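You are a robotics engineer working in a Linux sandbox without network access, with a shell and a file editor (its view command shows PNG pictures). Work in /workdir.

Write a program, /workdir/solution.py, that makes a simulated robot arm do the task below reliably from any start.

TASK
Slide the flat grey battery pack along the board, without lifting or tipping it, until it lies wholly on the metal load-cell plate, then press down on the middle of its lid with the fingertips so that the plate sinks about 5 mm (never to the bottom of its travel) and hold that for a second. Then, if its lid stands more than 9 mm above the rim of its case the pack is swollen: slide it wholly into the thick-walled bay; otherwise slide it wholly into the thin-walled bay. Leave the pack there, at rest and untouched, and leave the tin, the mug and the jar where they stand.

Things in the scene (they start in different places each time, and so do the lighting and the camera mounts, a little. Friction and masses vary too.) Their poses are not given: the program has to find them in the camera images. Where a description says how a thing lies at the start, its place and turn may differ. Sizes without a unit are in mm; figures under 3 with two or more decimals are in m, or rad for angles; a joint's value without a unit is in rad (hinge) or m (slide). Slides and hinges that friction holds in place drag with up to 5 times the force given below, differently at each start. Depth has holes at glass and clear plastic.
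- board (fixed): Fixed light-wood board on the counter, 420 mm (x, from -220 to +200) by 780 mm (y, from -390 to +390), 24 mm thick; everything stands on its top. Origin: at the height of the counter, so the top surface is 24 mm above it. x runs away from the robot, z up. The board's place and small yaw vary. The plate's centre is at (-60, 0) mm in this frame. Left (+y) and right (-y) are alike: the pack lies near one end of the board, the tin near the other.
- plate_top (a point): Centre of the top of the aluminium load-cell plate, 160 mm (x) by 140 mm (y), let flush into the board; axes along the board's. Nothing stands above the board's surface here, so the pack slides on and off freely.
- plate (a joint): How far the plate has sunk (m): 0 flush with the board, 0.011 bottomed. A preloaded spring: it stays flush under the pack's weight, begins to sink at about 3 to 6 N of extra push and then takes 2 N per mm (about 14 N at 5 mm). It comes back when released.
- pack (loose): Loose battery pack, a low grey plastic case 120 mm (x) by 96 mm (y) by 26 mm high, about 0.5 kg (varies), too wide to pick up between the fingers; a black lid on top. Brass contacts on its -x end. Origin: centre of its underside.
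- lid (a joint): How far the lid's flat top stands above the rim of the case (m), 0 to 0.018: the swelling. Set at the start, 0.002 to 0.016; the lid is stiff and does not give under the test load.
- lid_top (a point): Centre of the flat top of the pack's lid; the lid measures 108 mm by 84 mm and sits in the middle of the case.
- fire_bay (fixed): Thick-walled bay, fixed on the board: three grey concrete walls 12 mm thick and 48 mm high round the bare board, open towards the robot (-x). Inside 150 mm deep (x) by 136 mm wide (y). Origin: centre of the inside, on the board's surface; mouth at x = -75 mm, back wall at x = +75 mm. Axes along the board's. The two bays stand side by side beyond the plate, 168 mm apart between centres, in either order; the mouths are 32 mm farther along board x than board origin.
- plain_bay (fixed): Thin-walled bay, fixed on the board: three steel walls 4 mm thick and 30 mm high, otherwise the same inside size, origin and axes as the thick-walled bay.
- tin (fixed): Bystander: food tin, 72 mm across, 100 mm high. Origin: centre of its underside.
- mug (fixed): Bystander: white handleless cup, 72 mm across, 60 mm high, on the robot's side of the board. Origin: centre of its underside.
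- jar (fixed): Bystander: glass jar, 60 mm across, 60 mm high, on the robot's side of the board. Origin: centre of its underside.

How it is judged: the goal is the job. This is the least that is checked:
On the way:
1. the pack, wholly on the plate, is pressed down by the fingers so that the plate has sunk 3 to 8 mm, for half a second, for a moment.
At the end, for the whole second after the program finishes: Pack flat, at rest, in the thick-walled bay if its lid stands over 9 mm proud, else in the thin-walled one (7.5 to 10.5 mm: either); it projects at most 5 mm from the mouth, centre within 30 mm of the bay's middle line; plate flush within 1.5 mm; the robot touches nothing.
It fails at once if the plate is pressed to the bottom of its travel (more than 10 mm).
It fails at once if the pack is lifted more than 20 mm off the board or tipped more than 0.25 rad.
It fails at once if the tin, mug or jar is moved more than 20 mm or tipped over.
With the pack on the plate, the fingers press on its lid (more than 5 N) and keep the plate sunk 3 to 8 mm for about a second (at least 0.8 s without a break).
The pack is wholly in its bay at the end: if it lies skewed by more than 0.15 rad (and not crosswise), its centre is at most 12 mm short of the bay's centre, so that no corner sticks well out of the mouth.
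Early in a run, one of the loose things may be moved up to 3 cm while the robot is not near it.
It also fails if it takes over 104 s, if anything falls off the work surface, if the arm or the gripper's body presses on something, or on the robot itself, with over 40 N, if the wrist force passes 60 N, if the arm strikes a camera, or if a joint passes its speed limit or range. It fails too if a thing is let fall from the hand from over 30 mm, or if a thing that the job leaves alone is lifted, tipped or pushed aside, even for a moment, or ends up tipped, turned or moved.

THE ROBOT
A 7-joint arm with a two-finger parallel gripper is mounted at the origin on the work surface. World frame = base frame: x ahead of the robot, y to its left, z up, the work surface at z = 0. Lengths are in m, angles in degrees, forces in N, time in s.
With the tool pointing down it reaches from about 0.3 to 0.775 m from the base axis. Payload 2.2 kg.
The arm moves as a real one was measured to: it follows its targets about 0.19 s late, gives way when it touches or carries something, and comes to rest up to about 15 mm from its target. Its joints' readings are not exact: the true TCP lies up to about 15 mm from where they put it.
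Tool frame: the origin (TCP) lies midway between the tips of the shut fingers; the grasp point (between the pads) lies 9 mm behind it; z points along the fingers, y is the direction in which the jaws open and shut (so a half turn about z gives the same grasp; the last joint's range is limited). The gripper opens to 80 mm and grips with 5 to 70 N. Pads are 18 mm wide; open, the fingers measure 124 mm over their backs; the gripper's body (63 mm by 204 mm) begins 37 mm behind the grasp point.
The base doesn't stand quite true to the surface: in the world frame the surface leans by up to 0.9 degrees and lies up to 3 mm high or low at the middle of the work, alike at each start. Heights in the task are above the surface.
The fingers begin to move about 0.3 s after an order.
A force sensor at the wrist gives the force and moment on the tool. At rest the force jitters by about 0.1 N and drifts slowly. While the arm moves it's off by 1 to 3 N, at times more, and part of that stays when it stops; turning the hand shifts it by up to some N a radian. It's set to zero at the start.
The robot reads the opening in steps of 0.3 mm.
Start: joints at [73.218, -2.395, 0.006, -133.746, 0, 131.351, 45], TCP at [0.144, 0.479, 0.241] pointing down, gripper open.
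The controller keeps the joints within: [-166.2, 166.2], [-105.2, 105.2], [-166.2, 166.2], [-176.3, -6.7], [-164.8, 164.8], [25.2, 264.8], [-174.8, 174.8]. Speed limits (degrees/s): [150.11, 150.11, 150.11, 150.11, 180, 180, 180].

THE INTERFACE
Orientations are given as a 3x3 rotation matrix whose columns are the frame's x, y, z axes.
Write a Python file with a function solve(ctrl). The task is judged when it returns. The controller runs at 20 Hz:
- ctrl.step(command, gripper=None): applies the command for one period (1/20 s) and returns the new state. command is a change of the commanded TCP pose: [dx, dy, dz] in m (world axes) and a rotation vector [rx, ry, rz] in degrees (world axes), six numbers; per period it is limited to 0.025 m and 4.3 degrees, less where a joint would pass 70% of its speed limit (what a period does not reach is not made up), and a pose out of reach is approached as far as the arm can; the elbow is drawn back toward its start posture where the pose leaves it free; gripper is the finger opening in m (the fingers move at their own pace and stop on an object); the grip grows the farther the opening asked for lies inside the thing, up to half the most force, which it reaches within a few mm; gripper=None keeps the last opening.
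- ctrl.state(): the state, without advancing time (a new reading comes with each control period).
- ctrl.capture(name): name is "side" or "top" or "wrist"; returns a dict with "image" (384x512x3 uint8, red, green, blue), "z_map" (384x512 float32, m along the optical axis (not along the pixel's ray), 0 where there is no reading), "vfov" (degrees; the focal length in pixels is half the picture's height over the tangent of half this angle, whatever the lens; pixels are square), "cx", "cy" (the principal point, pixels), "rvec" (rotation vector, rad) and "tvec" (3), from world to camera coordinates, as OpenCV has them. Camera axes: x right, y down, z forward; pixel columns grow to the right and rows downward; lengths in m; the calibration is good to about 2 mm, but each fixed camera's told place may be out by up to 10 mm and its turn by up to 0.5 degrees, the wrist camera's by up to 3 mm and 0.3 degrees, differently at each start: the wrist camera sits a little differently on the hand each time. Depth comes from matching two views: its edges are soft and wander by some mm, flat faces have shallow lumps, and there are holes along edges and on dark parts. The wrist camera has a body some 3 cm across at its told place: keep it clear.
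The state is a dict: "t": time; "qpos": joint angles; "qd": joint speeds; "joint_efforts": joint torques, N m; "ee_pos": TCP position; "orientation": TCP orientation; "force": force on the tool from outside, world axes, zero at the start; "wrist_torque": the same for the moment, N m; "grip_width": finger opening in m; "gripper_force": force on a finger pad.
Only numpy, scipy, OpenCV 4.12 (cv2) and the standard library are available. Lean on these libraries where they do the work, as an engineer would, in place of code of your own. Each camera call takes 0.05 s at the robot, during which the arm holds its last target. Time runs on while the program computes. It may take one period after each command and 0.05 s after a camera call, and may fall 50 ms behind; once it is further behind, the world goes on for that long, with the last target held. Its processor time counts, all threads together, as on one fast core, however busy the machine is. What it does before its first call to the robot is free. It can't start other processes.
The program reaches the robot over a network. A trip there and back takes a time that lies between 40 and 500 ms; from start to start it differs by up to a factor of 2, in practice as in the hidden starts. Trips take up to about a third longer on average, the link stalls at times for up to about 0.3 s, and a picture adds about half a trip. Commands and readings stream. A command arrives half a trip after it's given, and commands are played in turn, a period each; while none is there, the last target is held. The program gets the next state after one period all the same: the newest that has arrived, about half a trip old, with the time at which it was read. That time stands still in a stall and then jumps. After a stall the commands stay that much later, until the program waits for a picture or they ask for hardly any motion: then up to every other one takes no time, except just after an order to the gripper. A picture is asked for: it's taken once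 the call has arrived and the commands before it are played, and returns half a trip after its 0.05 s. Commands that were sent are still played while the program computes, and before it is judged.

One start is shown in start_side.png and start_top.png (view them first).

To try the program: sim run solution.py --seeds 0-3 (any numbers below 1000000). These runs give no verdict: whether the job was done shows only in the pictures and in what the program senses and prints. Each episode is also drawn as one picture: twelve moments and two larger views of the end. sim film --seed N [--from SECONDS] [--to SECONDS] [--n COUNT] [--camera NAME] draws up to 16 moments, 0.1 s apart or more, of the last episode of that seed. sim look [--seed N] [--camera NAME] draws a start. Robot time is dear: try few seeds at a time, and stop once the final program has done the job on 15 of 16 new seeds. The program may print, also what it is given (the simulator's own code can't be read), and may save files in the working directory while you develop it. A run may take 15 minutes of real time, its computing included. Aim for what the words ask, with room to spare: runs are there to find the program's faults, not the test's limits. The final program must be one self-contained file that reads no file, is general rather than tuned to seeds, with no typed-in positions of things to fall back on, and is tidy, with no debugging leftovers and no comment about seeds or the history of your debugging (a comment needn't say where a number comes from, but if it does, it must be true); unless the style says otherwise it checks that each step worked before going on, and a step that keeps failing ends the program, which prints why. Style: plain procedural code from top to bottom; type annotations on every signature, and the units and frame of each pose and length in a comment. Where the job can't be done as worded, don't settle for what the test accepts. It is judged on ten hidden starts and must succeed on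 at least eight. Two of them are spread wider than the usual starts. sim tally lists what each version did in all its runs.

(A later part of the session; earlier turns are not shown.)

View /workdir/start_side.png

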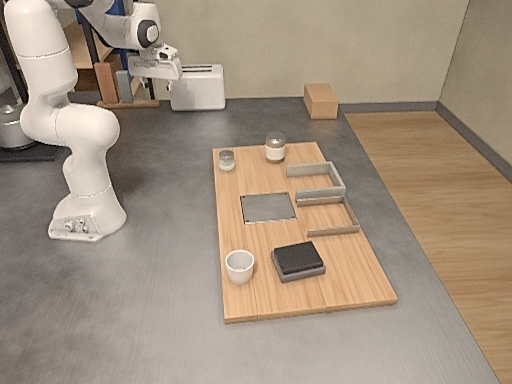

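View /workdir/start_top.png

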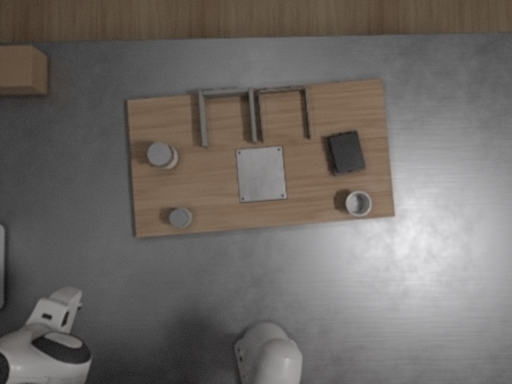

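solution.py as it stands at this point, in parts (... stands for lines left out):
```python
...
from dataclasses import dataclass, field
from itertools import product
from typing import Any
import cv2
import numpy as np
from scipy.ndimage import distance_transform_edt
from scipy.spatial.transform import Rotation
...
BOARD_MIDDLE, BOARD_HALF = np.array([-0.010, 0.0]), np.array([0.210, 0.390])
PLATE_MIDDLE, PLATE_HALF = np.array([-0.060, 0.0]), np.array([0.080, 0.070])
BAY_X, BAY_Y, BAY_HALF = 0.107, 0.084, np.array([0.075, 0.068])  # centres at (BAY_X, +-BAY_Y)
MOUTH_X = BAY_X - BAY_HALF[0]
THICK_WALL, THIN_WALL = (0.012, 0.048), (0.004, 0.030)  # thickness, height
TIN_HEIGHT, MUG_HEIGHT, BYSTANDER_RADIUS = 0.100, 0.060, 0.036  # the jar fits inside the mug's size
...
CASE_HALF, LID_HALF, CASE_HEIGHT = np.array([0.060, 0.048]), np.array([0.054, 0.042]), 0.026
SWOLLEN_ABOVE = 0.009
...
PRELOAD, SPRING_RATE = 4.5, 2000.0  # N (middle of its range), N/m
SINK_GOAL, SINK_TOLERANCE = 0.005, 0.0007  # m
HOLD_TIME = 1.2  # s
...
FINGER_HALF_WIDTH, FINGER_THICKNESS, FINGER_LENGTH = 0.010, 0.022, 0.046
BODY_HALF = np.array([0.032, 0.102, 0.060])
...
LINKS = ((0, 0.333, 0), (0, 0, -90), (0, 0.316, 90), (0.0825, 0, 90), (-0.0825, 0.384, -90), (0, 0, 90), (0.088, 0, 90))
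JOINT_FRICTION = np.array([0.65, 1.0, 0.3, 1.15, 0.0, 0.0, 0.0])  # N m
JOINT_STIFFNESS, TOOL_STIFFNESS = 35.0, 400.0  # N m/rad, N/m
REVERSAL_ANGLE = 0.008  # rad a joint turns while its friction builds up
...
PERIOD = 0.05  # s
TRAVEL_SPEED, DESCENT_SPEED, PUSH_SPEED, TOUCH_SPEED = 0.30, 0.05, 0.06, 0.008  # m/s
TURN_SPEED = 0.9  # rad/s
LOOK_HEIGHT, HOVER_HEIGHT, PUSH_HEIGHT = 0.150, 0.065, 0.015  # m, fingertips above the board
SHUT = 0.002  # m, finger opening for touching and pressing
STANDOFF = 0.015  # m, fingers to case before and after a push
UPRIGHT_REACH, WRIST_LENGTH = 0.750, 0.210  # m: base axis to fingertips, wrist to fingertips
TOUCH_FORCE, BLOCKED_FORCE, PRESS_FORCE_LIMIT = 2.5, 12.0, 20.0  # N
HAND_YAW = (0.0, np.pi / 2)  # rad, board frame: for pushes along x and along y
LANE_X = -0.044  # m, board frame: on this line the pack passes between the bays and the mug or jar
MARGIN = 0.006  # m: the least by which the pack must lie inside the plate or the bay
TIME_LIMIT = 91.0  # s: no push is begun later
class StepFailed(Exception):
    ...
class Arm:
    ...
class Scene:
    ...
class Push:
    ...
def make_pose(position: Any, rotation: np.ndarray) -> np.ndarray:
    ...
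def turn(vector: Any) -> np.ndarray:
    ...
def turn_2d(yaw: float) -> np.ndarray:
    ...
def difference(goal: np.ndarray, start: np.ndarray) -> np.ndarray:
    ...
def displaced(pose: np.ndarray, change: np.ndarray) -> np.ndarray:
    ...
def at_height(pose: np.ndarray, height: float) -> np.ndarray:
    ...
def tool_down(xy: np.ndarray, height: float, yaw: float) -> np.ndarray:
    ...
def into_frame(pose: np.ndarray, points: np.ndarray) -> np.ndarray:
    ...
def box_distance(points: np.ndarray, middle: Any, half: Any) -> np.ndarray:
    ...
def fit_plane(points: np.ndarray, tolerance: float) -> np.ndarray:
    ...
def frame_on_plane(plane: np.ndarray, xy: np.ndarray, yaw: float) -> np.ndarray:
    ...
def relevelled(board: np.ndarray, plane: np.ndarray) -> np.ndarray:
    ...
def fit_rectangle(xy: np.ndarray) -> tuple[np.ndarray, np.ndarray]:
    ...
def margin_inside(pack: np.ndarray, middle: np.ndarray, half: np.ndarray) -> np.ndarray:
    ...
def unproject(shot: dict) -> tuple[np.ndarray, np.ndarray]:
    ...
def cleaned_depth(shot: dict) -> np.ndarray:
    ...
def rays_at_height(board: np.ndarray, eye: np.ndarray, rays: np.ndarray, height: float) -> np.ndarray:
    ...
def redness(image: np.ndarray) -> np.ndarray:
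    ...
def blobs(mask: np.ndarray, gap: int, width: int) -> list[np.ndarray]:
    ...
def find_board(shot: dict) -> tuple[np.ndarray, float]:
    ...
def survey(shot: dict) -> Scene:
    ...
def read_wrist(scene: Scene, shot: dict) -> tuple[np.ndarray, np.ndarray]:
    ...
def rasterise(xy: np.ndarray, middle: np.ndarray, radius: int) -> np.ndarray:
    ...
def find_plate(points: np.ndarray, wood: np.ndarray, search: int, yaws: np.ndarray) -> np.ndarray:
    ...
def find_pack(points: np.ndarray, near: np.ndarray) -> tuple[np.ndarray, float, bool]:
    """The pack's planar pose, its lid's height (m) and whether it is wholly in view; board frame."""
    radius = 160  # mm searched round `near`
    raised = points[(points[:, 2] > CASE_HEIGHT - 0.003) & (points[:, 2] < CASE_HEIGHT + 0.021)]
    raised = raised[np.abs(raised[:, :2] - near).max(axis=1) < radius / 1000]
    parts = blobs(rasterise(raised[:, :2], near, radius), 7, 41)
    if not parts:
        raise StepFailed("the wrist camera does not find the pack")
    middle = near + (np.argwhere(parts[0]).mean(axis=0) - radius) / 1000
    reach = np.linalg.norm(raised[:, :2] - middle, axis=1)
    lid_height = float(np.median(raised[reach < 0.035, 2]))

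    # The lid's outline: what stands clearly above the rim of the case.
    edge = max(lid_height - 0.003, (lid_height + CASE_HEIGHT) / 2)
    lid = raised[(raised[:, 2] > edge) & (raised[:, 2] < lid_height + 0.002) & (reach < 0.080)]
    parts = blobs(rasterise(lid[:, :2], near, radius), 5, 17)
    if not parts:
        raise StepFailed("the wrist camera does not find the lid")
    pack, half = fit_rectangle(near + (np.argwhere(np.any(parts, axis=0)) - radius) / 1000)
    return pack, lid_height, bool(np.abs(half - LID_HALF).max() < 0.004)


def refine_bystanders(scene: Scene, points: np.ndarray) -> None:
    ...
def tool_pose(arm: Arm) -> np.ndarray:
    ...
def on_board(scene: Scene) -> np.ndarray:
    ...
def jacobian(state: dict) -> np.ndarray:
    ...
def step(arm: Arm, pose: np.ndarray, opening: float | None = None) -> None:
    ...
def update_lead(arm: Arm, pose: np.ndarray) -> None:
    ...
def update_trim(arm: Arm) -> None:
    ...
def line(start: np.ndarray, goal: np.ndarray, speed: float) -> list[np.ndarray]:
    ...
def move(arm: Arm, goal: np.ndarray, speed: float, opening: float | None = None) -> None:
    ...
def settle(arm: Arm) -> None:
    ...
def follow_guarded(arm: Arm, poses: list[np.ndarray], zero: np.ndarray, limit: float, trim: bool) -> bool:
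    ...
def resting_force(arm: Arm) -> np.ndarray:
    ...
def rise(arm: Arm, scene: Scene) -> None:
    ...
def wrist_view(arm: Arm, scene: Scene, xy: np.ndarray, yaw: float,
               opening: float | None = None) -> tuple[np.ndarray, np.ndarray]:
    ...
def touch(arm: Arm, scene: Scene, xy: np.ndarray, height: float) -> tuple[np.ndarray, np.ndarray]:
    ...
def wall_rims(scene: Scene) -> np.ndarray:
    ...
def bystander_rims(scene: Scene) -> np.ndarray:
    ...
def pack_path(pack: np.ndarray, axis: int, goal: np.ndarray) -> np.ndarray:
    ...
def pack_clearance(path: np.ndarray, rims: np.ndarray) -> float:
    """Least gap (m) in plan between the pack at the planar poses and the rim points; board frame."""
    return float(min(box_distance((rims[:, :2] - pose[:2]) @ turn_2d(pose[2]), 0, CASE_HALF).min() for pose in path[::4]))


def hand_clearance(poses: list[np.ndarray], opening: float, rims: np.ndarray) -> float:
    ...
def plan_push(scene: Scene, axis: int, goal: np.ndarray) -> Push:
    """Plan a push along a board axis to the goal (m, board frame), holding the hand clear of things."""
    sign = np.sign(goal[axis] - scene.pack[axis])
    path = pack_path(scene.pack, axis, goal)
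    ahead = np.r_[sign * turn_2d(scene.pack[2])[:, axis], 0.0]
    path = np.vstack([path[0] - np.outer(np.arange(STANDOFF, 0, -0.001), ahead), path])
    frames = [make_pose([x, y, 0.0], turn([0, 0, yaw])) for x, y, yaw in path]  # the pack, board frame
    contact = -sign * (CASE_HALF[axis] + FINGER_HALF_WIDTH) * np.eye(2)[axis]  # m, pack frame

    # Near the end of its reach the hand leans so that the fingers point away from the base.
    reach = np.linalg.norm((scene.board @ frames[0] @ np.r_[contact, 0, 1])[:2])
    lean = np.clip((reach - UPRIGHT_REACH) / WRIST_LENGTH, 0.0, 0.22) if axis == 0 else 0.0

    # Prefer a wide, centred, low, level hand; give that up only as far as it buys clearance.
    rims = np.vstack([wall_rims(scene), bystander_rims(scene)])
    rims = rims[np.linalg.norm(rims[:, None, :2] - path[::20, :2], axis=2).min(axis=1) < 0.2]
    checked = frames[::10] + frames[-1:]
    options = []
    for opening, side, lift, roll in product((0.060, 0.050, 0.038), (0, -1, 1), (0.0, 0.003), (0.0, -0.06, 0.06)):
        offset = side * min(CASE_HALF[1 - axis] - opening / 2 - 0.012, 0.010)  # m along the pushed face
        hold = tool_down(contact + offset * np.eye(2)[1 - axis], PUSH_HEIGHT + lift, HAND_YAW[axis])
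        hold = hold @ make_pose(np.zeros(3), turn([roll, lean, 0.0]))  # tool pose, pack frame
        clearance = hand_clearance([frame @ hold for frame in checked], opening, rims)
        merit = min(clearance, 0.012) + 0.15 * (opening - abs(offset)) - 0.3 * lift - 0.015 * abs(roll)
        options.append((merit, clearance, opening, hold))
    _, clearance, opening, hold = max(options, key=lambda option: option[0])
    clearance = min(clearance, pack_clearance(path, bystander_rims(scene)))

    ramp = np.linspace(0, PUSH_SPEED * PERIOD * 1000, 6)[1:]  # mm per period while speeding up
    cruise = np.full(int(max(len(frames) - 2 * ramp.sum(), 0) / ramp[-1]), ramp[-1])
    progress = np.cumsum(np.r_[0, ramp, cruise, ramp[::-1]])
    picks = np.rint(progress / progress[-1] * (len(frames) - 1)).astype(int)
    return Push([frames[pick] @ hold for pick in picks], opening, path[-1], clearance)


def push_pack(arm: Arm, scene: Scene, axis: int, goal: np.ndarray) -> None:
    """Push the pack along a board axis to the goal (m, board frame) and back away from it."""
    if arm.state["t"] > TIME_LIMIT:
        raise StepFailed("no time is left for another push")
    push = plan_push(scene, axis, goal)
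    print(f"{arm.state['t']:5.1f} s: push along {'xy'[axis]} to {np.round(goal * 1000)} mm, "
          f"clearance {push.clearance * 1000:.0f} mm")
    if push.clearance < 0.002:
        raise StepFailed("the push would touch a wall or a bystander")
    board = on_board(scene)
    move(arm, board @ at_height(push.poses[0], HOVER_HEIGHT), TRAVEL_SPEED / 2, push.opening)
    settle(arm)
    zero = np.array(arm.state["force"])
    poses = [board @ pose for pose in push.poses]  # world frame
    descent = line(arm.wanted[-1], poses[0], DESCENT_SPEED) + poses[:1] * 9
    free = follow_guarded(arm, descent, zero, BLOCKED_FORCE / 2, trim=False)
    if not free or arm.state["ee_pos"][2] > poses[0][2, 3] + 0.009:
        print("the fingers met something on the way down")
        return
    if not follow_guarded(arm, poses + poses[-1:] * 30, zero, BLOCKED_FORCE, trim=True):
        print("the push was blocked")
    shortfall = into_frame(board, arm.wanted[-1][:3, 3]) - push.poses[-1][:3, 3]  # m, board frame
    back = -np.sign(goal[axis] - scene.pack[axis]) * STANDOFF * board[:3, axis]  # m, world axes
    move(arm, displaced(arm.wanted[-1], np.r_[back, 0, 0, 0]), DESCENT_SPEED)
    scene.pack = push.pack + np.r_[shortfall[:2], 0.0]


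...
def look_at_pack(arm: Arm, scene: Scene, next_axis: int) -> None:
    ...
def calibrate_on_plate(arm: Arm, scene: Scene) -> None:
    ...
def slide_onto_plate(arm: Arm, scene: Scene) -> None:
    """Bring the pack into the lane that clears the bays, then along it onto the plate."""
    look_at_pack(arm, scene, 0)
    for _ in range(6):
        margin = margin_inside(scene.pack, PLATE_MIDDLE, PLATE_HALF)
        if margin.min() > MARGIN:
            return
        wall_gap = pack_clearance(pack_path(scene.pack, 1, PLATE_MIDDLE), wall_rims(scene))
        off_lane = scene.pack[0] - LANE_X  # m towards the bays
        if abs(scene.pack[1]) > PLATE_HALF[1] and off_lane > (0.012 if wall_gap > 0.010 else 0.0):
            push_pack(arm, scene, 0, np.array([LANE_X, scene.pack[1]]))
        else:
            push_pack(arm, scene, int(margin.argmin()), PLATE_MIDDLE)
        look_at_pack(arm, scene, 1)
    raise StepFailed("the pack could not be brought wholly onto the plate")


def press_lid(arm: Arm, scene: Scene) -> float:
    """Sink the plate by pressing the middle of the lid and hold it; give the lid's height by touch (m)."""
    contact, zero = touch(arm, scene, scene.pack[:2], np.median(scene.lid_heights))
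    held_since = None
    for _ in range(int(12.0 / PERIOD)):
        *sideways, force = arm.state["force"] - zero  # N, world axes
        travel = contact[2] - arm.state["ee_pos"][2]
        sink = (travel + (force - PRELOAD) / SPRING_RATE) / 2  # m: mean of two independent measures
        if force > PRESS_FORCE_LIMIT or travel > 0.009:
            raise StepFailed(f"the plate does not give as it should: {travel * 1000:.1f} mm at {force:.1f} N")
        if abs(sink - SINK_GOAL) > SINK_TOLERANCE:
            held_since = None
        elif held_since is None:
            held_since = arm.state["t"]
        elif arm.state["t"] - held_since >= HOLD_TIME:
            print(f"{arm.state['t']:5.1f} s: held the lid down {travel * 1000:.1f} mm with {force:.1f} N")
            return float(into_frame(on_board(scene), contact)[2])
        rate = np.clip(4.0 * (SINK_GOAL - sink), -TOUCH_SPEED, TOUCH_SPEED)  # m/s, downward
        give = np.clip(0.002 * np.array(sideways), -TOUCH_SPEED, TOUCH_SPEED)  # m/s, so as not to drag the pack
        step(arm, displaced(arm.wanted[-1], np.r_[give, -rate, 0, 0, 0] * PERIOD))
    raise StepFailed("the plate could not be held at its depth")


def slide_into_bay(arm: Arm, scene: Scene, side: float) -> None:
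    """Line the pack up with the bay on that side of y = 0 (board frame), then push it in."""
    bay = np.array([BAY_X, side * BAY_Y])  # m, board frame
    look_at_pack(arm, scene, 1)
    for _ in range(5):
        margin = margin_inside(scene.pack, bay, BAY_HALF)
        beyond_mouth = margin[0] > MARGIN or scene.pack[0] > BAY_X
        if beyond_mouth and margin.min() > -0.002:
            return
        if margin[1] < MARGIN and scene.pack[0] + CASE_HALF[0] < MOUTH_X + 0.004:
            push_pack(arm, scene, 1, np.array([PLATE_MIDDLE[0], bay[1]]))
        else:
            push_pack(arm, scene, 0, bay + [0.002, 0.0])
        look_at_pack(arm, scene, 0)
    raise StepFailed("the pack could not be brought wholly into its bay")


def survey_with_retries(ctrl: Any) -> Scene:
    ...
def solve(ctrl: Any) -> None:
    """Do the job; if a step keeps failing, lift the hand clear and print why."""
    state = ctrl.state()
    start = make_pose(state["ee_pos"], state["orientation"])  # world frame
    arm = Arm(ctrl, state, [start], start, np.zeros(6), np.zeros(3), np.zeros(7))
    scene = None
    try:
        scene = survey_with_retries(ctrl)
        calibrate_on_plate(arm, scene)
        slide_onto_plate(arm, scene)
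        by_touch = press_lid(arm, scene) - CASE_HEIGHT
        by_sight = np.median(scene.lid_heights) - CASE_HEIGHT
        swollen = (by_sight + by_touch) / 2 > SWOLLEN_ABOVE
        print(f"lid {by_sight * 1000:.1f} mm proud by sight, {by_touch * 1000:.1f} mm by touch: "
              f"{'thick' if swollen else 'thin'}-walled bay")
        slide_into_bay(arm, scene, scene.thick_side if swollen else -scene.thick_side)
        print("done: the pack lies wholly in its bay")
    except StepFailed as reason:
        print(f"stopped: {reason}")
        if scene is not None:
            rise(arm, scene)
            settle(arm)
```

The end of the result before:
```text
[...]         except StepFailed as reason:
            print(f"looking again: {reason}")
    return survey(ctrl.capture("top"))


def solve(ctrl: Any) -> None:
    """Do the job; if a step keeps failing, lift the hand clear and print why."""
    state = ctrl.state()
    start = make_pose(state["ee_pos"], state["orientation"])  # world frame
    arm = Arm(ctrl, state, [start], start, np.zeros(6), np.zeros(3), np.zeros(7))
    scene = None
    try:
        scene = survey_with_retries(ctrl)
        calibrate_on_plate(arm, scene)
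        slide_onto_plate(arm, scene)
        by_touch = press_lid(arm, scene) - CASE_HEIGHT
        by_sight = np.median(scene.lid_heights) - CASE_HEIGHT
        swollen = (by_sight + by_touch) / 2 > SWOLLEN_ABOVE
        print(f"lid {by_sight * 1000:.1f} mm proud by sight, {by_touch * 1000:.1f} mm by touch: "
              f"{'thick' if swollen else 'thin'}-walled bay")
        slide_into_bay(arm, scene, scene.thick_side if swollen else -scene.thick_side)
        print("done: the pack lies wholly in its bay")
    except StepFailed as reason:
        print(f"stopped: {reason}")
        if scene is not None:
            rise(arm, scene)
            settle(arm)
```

```bash
cd /workdir; cat > dev/edit7.py <<'E'
s=open('solution.py').read()
def rep(a,b):
    global s
    assert s.count(a)==1,(s.count(a),a)
    s=s.replace(a,b)
rep("    return pack, lid_height, bool(np.abs(half - LID_HALF).max() < 0.004)\n","    return pack, lid_height, bool(np.all((half > LID_HALF - 0.004) & (half < CASE_HALF + 0.001)))\n")
rep("    return float(min(box_distance((rims[:, :2] - pose[:2]) @ turn_2d(pose[2]), 0, CASE_HALF).min() for pose in path[::4]))\n","    points = np.vstack([(rims[:, :2] - pose[:2]) @ turn_2d(pose[2]) for pose in path[::4]])  # m, pack frame\n    return float(box_distance(points, 0, CASE_HALF).min())\n")
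rep('travel = contact[2] - arm.state["ee_pos"][2]\n','travel = contact[2] - arm.state["ee_pos"][2]  # m, down the world z axis\n')
rep("margin = margin_inside(scene.pack, PLATE_MIDDLE, PLATE_HALF)\n","margin = margin_inside(scene.pack, PLATE_MIDDLE, PLATE_HALF)  # m, board axes\n")
rep("margin = margin_inside(scene.pack, bay, BAY_HALF)\n","margin = margin_inside(scene.pack, bay, BAY_HALF)  # m, board axes\n")
rep("margin.min() > -0.002:\n","margin.min() > -0.002:  # it may rest against a wall\n")
rep("PLATE_MIDDLE), wall_rims(scene))\n","PLATE_MIDDLE), wall_rims(scene))  # m\n")
rep("by_touch = press_lid(arm, scene) - CASE_HEIGHT\n","by_touch = press_lid(arm, scene) - CASE_HEIGHT  # m above the rim\n")
rep("np.median(scene.lid_heights) - CASE_HEIGHT\n","np.median(scene.lid_heights) - CASE_HEIGHT  # m above the rim\n")
rep("np.r_[contact, 0, 1])[:2])\n","np.r_[contact, 0, 1])[:2])  # m from the base axis\n")
rep("if axis == 0 else 0.0\n","if axis == 0 else 0.0  # rad\n")
rep("buys clearance.\n","buys clearance.\n    # The choices: opening (m), side of the face, extra height (m) and roll about the push (rad).\n")
rep("    reach = np.linalg.norm(raised[:, :2] - middle, axis=1)\n","    reach = np.linalg.norm(raised[:, :2] - middle, axis=1)  # m from the pack's middle\n")
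rep("(lid_height + CASE_HEIGHT) / 2)\n","(lid_height + CASE_HEIGHT) / 2)  # m above the board\n")
open('solution.py','w').write(s)
E
python3 dev/edit7.py; awk 'length>120' solution.py; sim run solution.py --seeds 1000-1007 > f1.txt; grep -v -e printed -e 'push along' f1.txt
```

```text
seed 1000: ran (64.94 s, 0.47 s of it while the program computed)
  peaks (forces smoothed over 0.04 s; joint_speed as a share of its limit): {'wrist_N': 14.04, 'joint_speed': 0.53}
     12.2 s: pack at [ 45. 280.] mm, turned -13.4 degrees
     22.4 s: pack at [-42. 276.] mm, turned 1.2 degrees
     34.8 s: pack at [-62.   3.] mm, turned 0.0 degrees
     42.9 s: held the lid down 4.8 mm with 13.9 N
    lid 3.8 mm proud by sight, 3.7 mm by touch: thin-walled bay
     44.2 s: pack at [-63.   3.] mm, turned 0.0 degrees
     53.6 s: pack at [-57.  85.] mm, turned 0.0 degrees
     63.2 s: pack at [113.  82.] mm, turned 0.0 degrees
    done: the pack lies wholly in its bay
seed 1001: ran (64.4 s, 0.53 s of it while the program computed)
  peaks (forces smoothed over 0.04 s; joint_speed as a share of its limit): {'wrist_N': 14.09, 'joint_speed': 0.47}
     13.3 s: pack at [  24. -302.] mm, turned -6.7 degrees
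     22.8 s: pack at [ -41. -299.] mm, turned 0.0 degrees
     34.7 s: pack at [-59.   1.] mm, turned 0.0 degrees
     42.4 s: held the lid down 4.9 mm with 13.8 N
    lid 7.4 mm proud by sight, 7.5 mm by touch: thin-walled bay
     43.6 s: pack at [-58.   0.] mm, turned 0.0 degrees
     53.0 s: pack at [-61.  83.] mm, turned 0.0 degrees
     62.8 s: pack at [111.  85.] mm, turned 0.0 degrees
    done: the pack lies wholly in its bay
seed 1002: ran (65.01 s, 0.52 s of it while the program computed)
  peaks (forces smoothed over 0.04 s; joint_speed as a share of its limit): {'wrist_N': 13.54, 'joint_speed': 0.46}
     13.3 s: pack at [  26. -296.] mm, turned -21.8 degrees
     23.4 s: pack at [ -43. -298.] mm, turned 0.0 degrees
     35.3 s: pack at [-59.   2.] mm, turned 0.0 degrees
     43.2 s: held the lid down 5.3 mm with 13.3 N
    lid 12.2 mm proud by sight, 12.0 mm by touch: thick-walled bay
     44.5 s: pack at [-59.   2.] mm, turned 0.0 degrees
     53.8 s: pack at [-62.  85.] mm, turned 0.0 degrees
     63.4 s: pack at [111.  83.] mm, turned 0.0 degrees
    done: the pack lies wholly in its bay
seed 1003: ran (63.9 s, 0.52 s of it while the program computed)
  peaks (forces smoothed over 0.04 s; joint_speed as a share of its limit): {'wrist_N': 14.0, 'joint_speed': 0.52}
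     11.6 s: pack at [ 34. 272.] mm, turned 2.1 degrees
     21.1 s: pack at [-42. 272.] mm, turned 0.0 degrees
     33.3 s: pack at [-61.   1.] mm, turned 0.0 degrees
     41.8 s: held the lid down 5.2 mm with 13.7 N
    lid 6.8 mm proud by sight, 6.9 mm by touch: thin-walled bay
     43.1 s: pack at [-60.   1.] mm, turned 0.0 degrees
     52.6 s: pack at [-59.  86.] mm, turned 0.0 degrees
     62.3 s: pack at [110.  85.] mm, turned 0.0 degrees
    done: the pack lies wholly in its bay
seed 1004: ran (63.95 s, 0.3 s of it while the program computed)
  peaks (forces smoothed over 0.04 s; joint_speed as a share of its limit): {'wrist_N': 13.5, 'joint_speed': 0.56}
     12.5 s: pack at [ 18. 269.] mm, turned 12.7 degrees
     21.9 s: pack at [-41. 269.] mm, turned 1.2 degrees
     33.8 s: pack at [-62.   0.] mm, turned 0.0 degrees
     41.9 s: held the lid down 5.3 mm with 13.4 N
    lid 4.1 mm proud by sight, 3.8 mm by touch: thin-walled bay
     43.2 s: pack at [-62.   0.] mm, turned 0.0 degrees
     52.4 s: pack at [-61. -85.] mm, turned 0.0 degrees
     62.3 s: pack at [109. -85.] mm, turned 0.0 degrees
    done: the pack lies wholly in its bay
seed 1005: ran (62.8 s, 0.47 s of it while the program computed)
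  peaks (forces smoothed over 0.04 s; joint_speed as a share of its limit): {'wrist_N': 14.01, 'joint_speed': 0.46}
     13.1 s: pack at [  -8. -274.] mm, turned 11.7 degrees
     21.8 s: pack at [ -45. -269.] mm, turned 0.0 degrees
     33.1 s: pack at [-60.   4.] mm, turned 0.0 degrees
     40.8 s: held the lid down 5.0 mm with 14.1 N
    lid 15.1 mm proud by sight, 15.2 mm by touch: thick-walled bay
     42.0 s: pack at [-59.   4.] mm, turned 0.0 degrees
     51.3 s: pack at [-59.  85.] mm, turned 0.0 degrees
     61.2 s: pack at [116.  85.] mm, turned 0.0 degrees
    done: the pack lies wholly in its bay
seed 1006: ran (65.03 s, 0.47 s of it while the program computed)
  peaks (forces smoothed over 0.04 s; joint_speed as a share of its limit): {'wrist_N': 13.8, 'joint_speed': 0.57}
     12.3 s: pack at [ 17. 287.] mm, turned -4.1 degrees
     21.9 s: pack at [-43. 284.] mm, turned 0.0 degrees
     34.6 s: pack at [-62.   4.] mm, turned 0.0 degrees
     42.8 s: held the lid down 5.2 mm with 13.3 N
    lid 4.5 mm proud by sight, 4.5 mm by touch: thin-walled bay
     44.2 s: pack at [-62.   4.] mm, turned 0.0 degrees
     53.6 s: pack at [-58.  87.] mm, turned 0.0 degrees
     63.3 s: pack at [114.  85.] mm, turned 0.0 degrees
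    done: the pack lies wholly in its bay
seed 1007: ran (65.91 s, 0.33 s of it while the program computed)
  peaks (forces smoothed over 0.04 s; joint_speed as a share of its limit): {'wrist_N': 14.12, 'joint_speed': 0.55}
     12.5 s: pack at [ 23. 294.] mm, turned 4.6 degrees
     22.4 s: pack at [-42. 299.] mm, turned 0.0 degrees
     34.8 s: pack at [-62.   5.] mm, turned 0.0 degrees
     43.3 s: held the lid down 5.0 mm with 14.0 N
    lid 4.6 mm proud by sight, 4.4 mm by touch: thin-walled bay
     44.7 s: pack at [-60.   5.] mm, turned 0.0 degrees
     54.3 s: pack at [-57. -83.] mm, turned 0.0 degrees
     64.1 s: pack at [114. -85.] mm, turned 0.0 degrees
    done: the pack lies wholly in its bay
seed 1000 drawn, picture: /workdir/pics/film_41_1000.png
seed 1001 drawn, picture: /workdir/pics/film_41_1001.png
seed 1002 drawn, picture: /workdir/pics/film_41_1002.png
seed 1003 drawn, picture: /workdir/pics/film_41_1003.png
seed 1004 drawn, picture: /workdir/pics/film_41_1004.png
seed 1005 drawn, picture: /workdir/pics/film_41_1005.png
seed 1006 drawn, picture: /workdir/pics/film_41_1006.png
seed 1007 drawn, picture: /workdir/pics/film_41_1007.png
8 run
```

```bash
cd /workdir; sim run solution.py --seeds 1008-1015 > f2.txt; grep -v -e printed -e 'push along' -e drawn f2.txt | awk '!/pack at/ || /at \[1[01]/ || /at \[ 1[01][0-9]\./'; grep -c 'push along' f1.txt f2.txt; grep -ho 'clearance [0-9]*' f1.txt f2.txt | sort -k2 -n | head -3; python3 -c "
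import cv2,numpy as np,glob
for name,rng in (('m.png',range(1000,1008)),('w.png',range(1008,1016))):
    o=[]
    for s in rng:
        I=cv2.imread(glob.glob(f'pics/film_*_{s}.png')[0]);r=np.hstack([I[:225,:300],I[450:675,900:],cv2.resize(I[675:,:600],(300,225))]);cv2.putText(r,str(s),(610,40),0,.7,(0,255,0),2);o.append(r)
    cv2.imwrite(name,np.vstack([np.hstack(o[k:k+2]) for k in range(0,8,2)]))"; sim tally
```

View /workdir/m.png

View /workdir/w.png

```text
seed 1008: ran (61.51 s, 0.45 s of it while the program computed)
  peaks (forces smoothed over 0.04 s; joint_speed as a share of its limit): {'wrist_N': 14.36, 'joint_speed': 0.53}
     39.9 s: held the lid down 4.8 mm with 14.1 N
    lid 14.9 mm proud by sight, 14.9 mm by touch: thick-walled bay
     59.8 s: pack at [113.  84.] mm, turned 0.0 degrees
    done: the pack lies wholly in its bay
seed 1009: ran (63.38 s, 0.37 s of it while the program computed)
  peaks (forces smoothed over 0.04 s; joint_speed as a share of its limit): {'wrist_N': 14.18, 'joint_speed': 0.46}
     41.3 s: held the lid down 4.8 mm with 14.1 N
    lid 12.2 mm proud by sight, 12.2 mm by touch: thick-walled bay
     61.7 s: pack at [110.  85.] mm, turned 0.0 degrees
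    done: the pack lies wholly in its bay
seed 1010: ran (63.71 s, 0.64 s of it while the program computed)
  peaks (forces smoothed over 0.04 s; joint_speed as a share of its limit): {'wrist_N': 14.24, 'joint_speed': 0.46}
     41.5 s: held the lid down 5.4 mm with 14.1 N
    lid 12.7 mm proud by sight, 12.9 mm by touch: thick-walled bay
     62.0 s: pack at [113.  83.] mm, turned 0.0 degrees
    done: the pack lies wholly in its bay
seed 1011: ran (63.44 s, 0.37 s of it while the program computed)
  peaks (forces smoothed over 0.04 s; joint_speed as a share of its limit): {'wrist_N': 14.3, 'joint_speed': 0.52}
     41.4 s: held the lid down 4.9 mm with 14.0 N
    lid 6.6 mm proud by sight, 6.5 mm by touch: thin-walled bay
     61.8 s: pack at [112. -84.] mm, turned 0.0 degrees
    done: the pack lies wholly in its bay
seed 1012: ran (63.73 s, 0.28 s of it while the program computed)
  peaks (forces smoothed over 0.04 s; joint_speed as a share of its limit): {'wrist_N': 13.41, 'joint_speed': 0.55}
     41.7 s: held the lid down 5.2 mm with 13.6 N
    lid 7.8 mm proud by sight, 7.8 mm by touch: thin-walled bay
     62.1 s: pack at [112. -85.] mm, turned 0.0 degrees
    done: the pack lies wholly in its bay
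seed 1013: ran (64.93 s, 0.47 s of it while the program computed)
  peaks (forces smoothed over 0.04 s; joint_speed as a share of its limit): {'wrist_N': 14.42, 'joint_speed': 0.46}
     42.6 s: held the lid down 4.8 mm with 14.3 N
    lid 3.9 mm proud by sight, 3.9 mm by touch: thin-walled bay
     63.3 s: pack at [113.  84.] mm, turned -0.8 degrees
    done: the pack lies wholly in its bay
seed 1014: ran (64.88 s, 0.33 s of it while the program computed)
  peaks (forces smoothed over 0.04 s; joint_speed as a share of its limit): {'wrist_N': 13.76, 'joint_speed': 0.43}
     42.5 s: held the lid down 5.2 mm with 13.9 N
    lid 8.1 mm proud by sight, 8.2 mm by touch: thin-walled bay
     63.1 s: pack at [112. -85.] mm, turned 0.0 degrees
    done: the pack lies wholly in its bay
seed 1015: ran (62.94 s, 0.38 s of it while the program computed)
  peaks (forces smoothed over 0.04 s; joint_speed as a share of its limit): {'wrist_N': 13.35, 'joint_speed': 0.44}
     40.8 s: held the lid down 5.2 mm with 13.5 N
    lid 14.3 mm proud by sight, 14.4 mm by touch: thick-walled bay
     61.3 s: pack at [110. -83.] mm, turned -0.9 degrees
    done: the pack lies wholly in its bay
8 run
f1.txt:32
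f2.txt:32
clearance 9
clearance 9
clearance 9
version 1, dev/probe1.py: 1 runs, on seeds 1; peak wrist force 1 N, highest fall 0 mm
version 2, dev/probe2.py: 12 runs, on seeds 10-21; peak wrist force 0 N, highest fall 0 mm
version 3, dev/logged.py: 1 runs, on seeds 1; peak wrist force 15 N, highest fall 0 mm
version 4, dev/logged.py: 3 runs, on seeds 2-4; peak wrist force 15 N, highest fall 0 mm
version 5, dev/logged.py: 1 runs, on seeds 2; peak wrist force 15 N, highest fall 0 mm
version 6, dev/logged.py: 1 runs, on seeds 2; peak wrist force 14 N, highest fall 0 mm
version 7, dev/logged.py: 6 runs, on seeds 10-15; peak wrist force 14 N, highest fall 0 mm
version 8, dev/logged.py: 6 runs, on seeds 16-21; peak wrist force 14 N, highest fall 0 mm
version 9, dev/fault.py: 1 runs, on seeds 41; peak wrist force 20 N, highest fall 1 mm
version 10, dev/fault.py: 1 runs, on seeds 41; peak wrist force 14 N, highest fall 0 mm
version 11, solution.py as it stands: 16 runs, on seeds 1000-1015; peak wrist force 14 N, highest fall 0 mm
```

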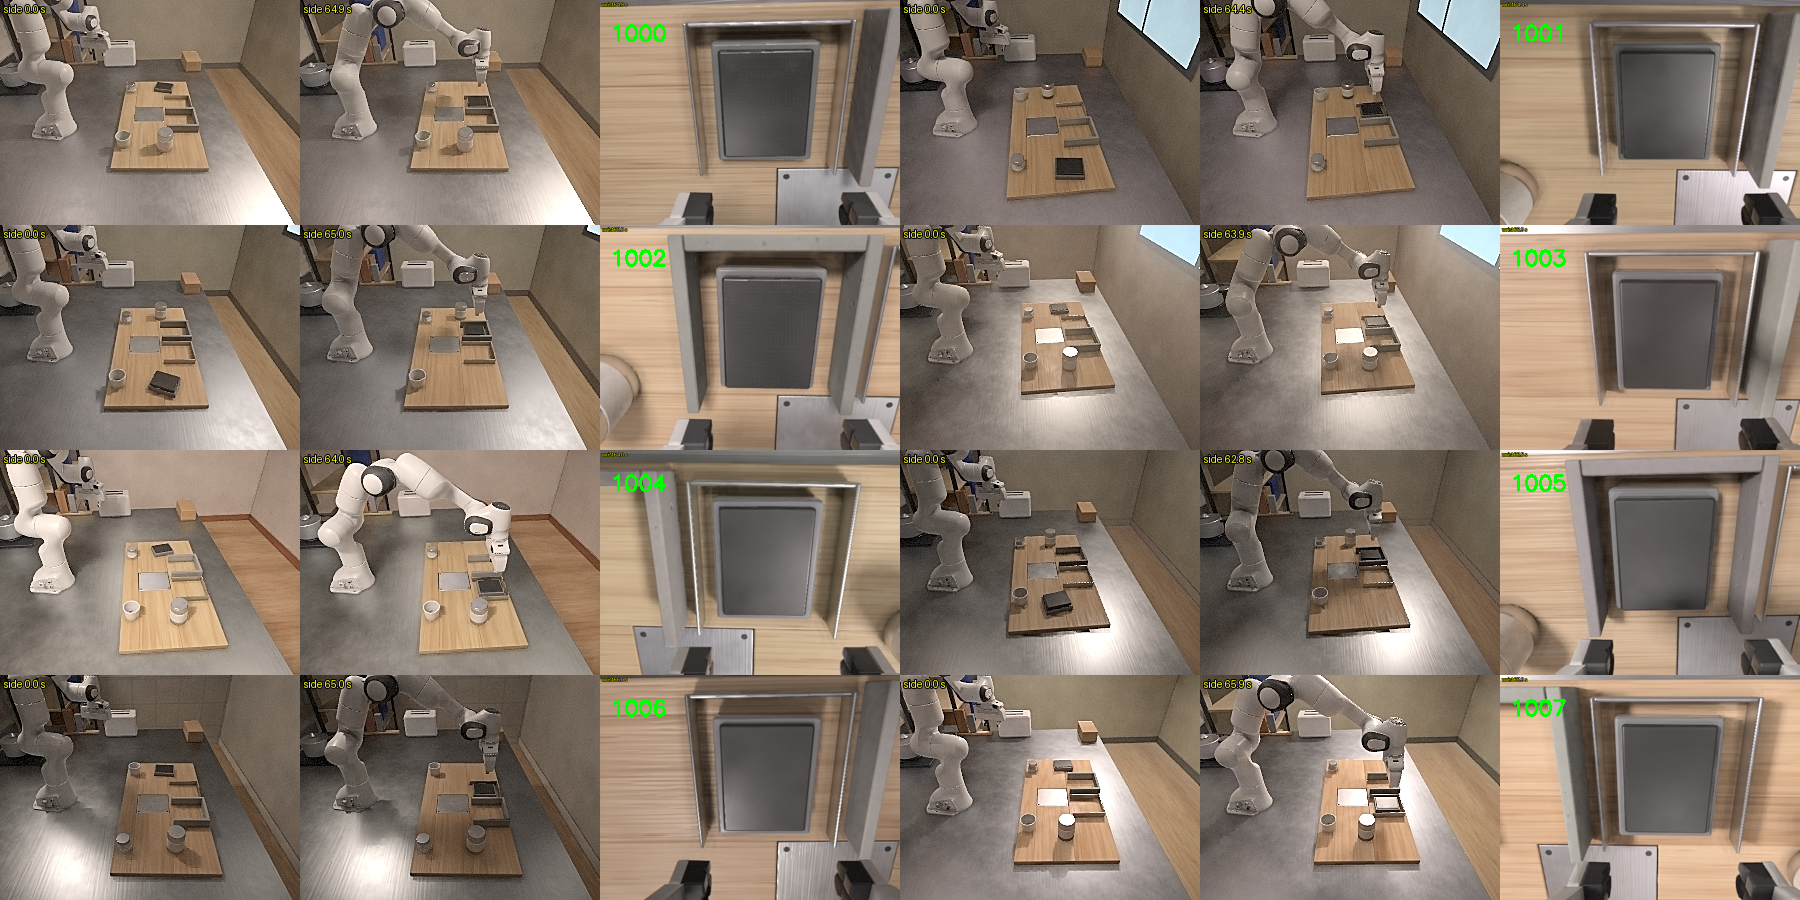

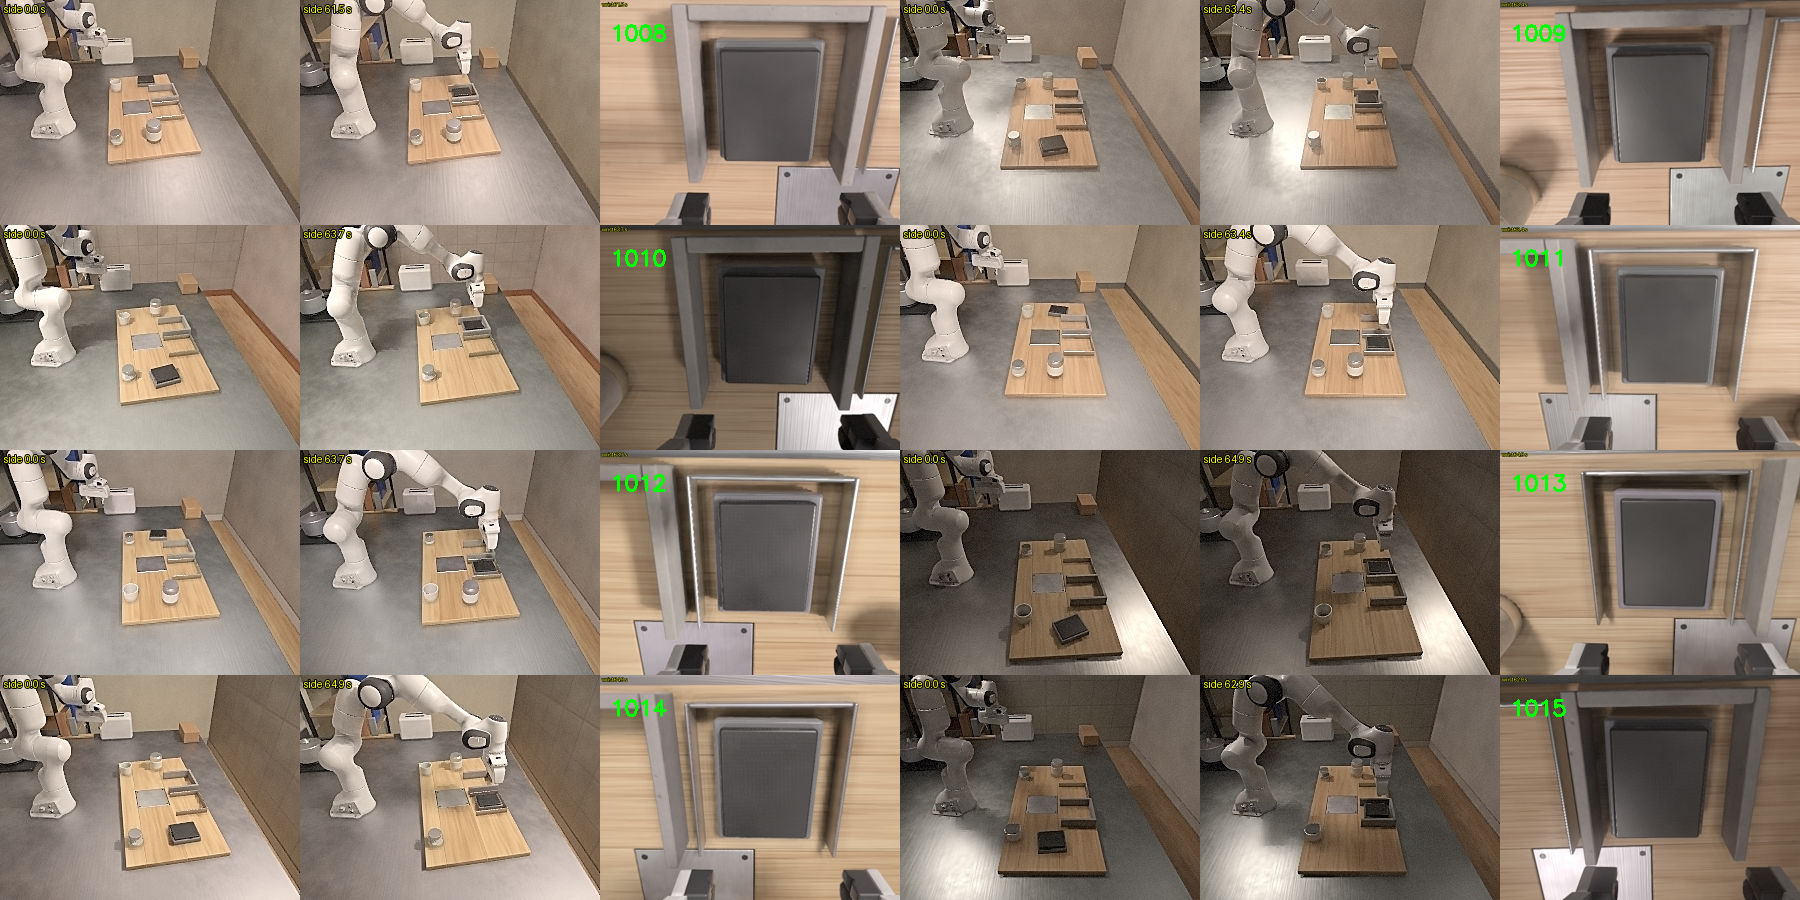

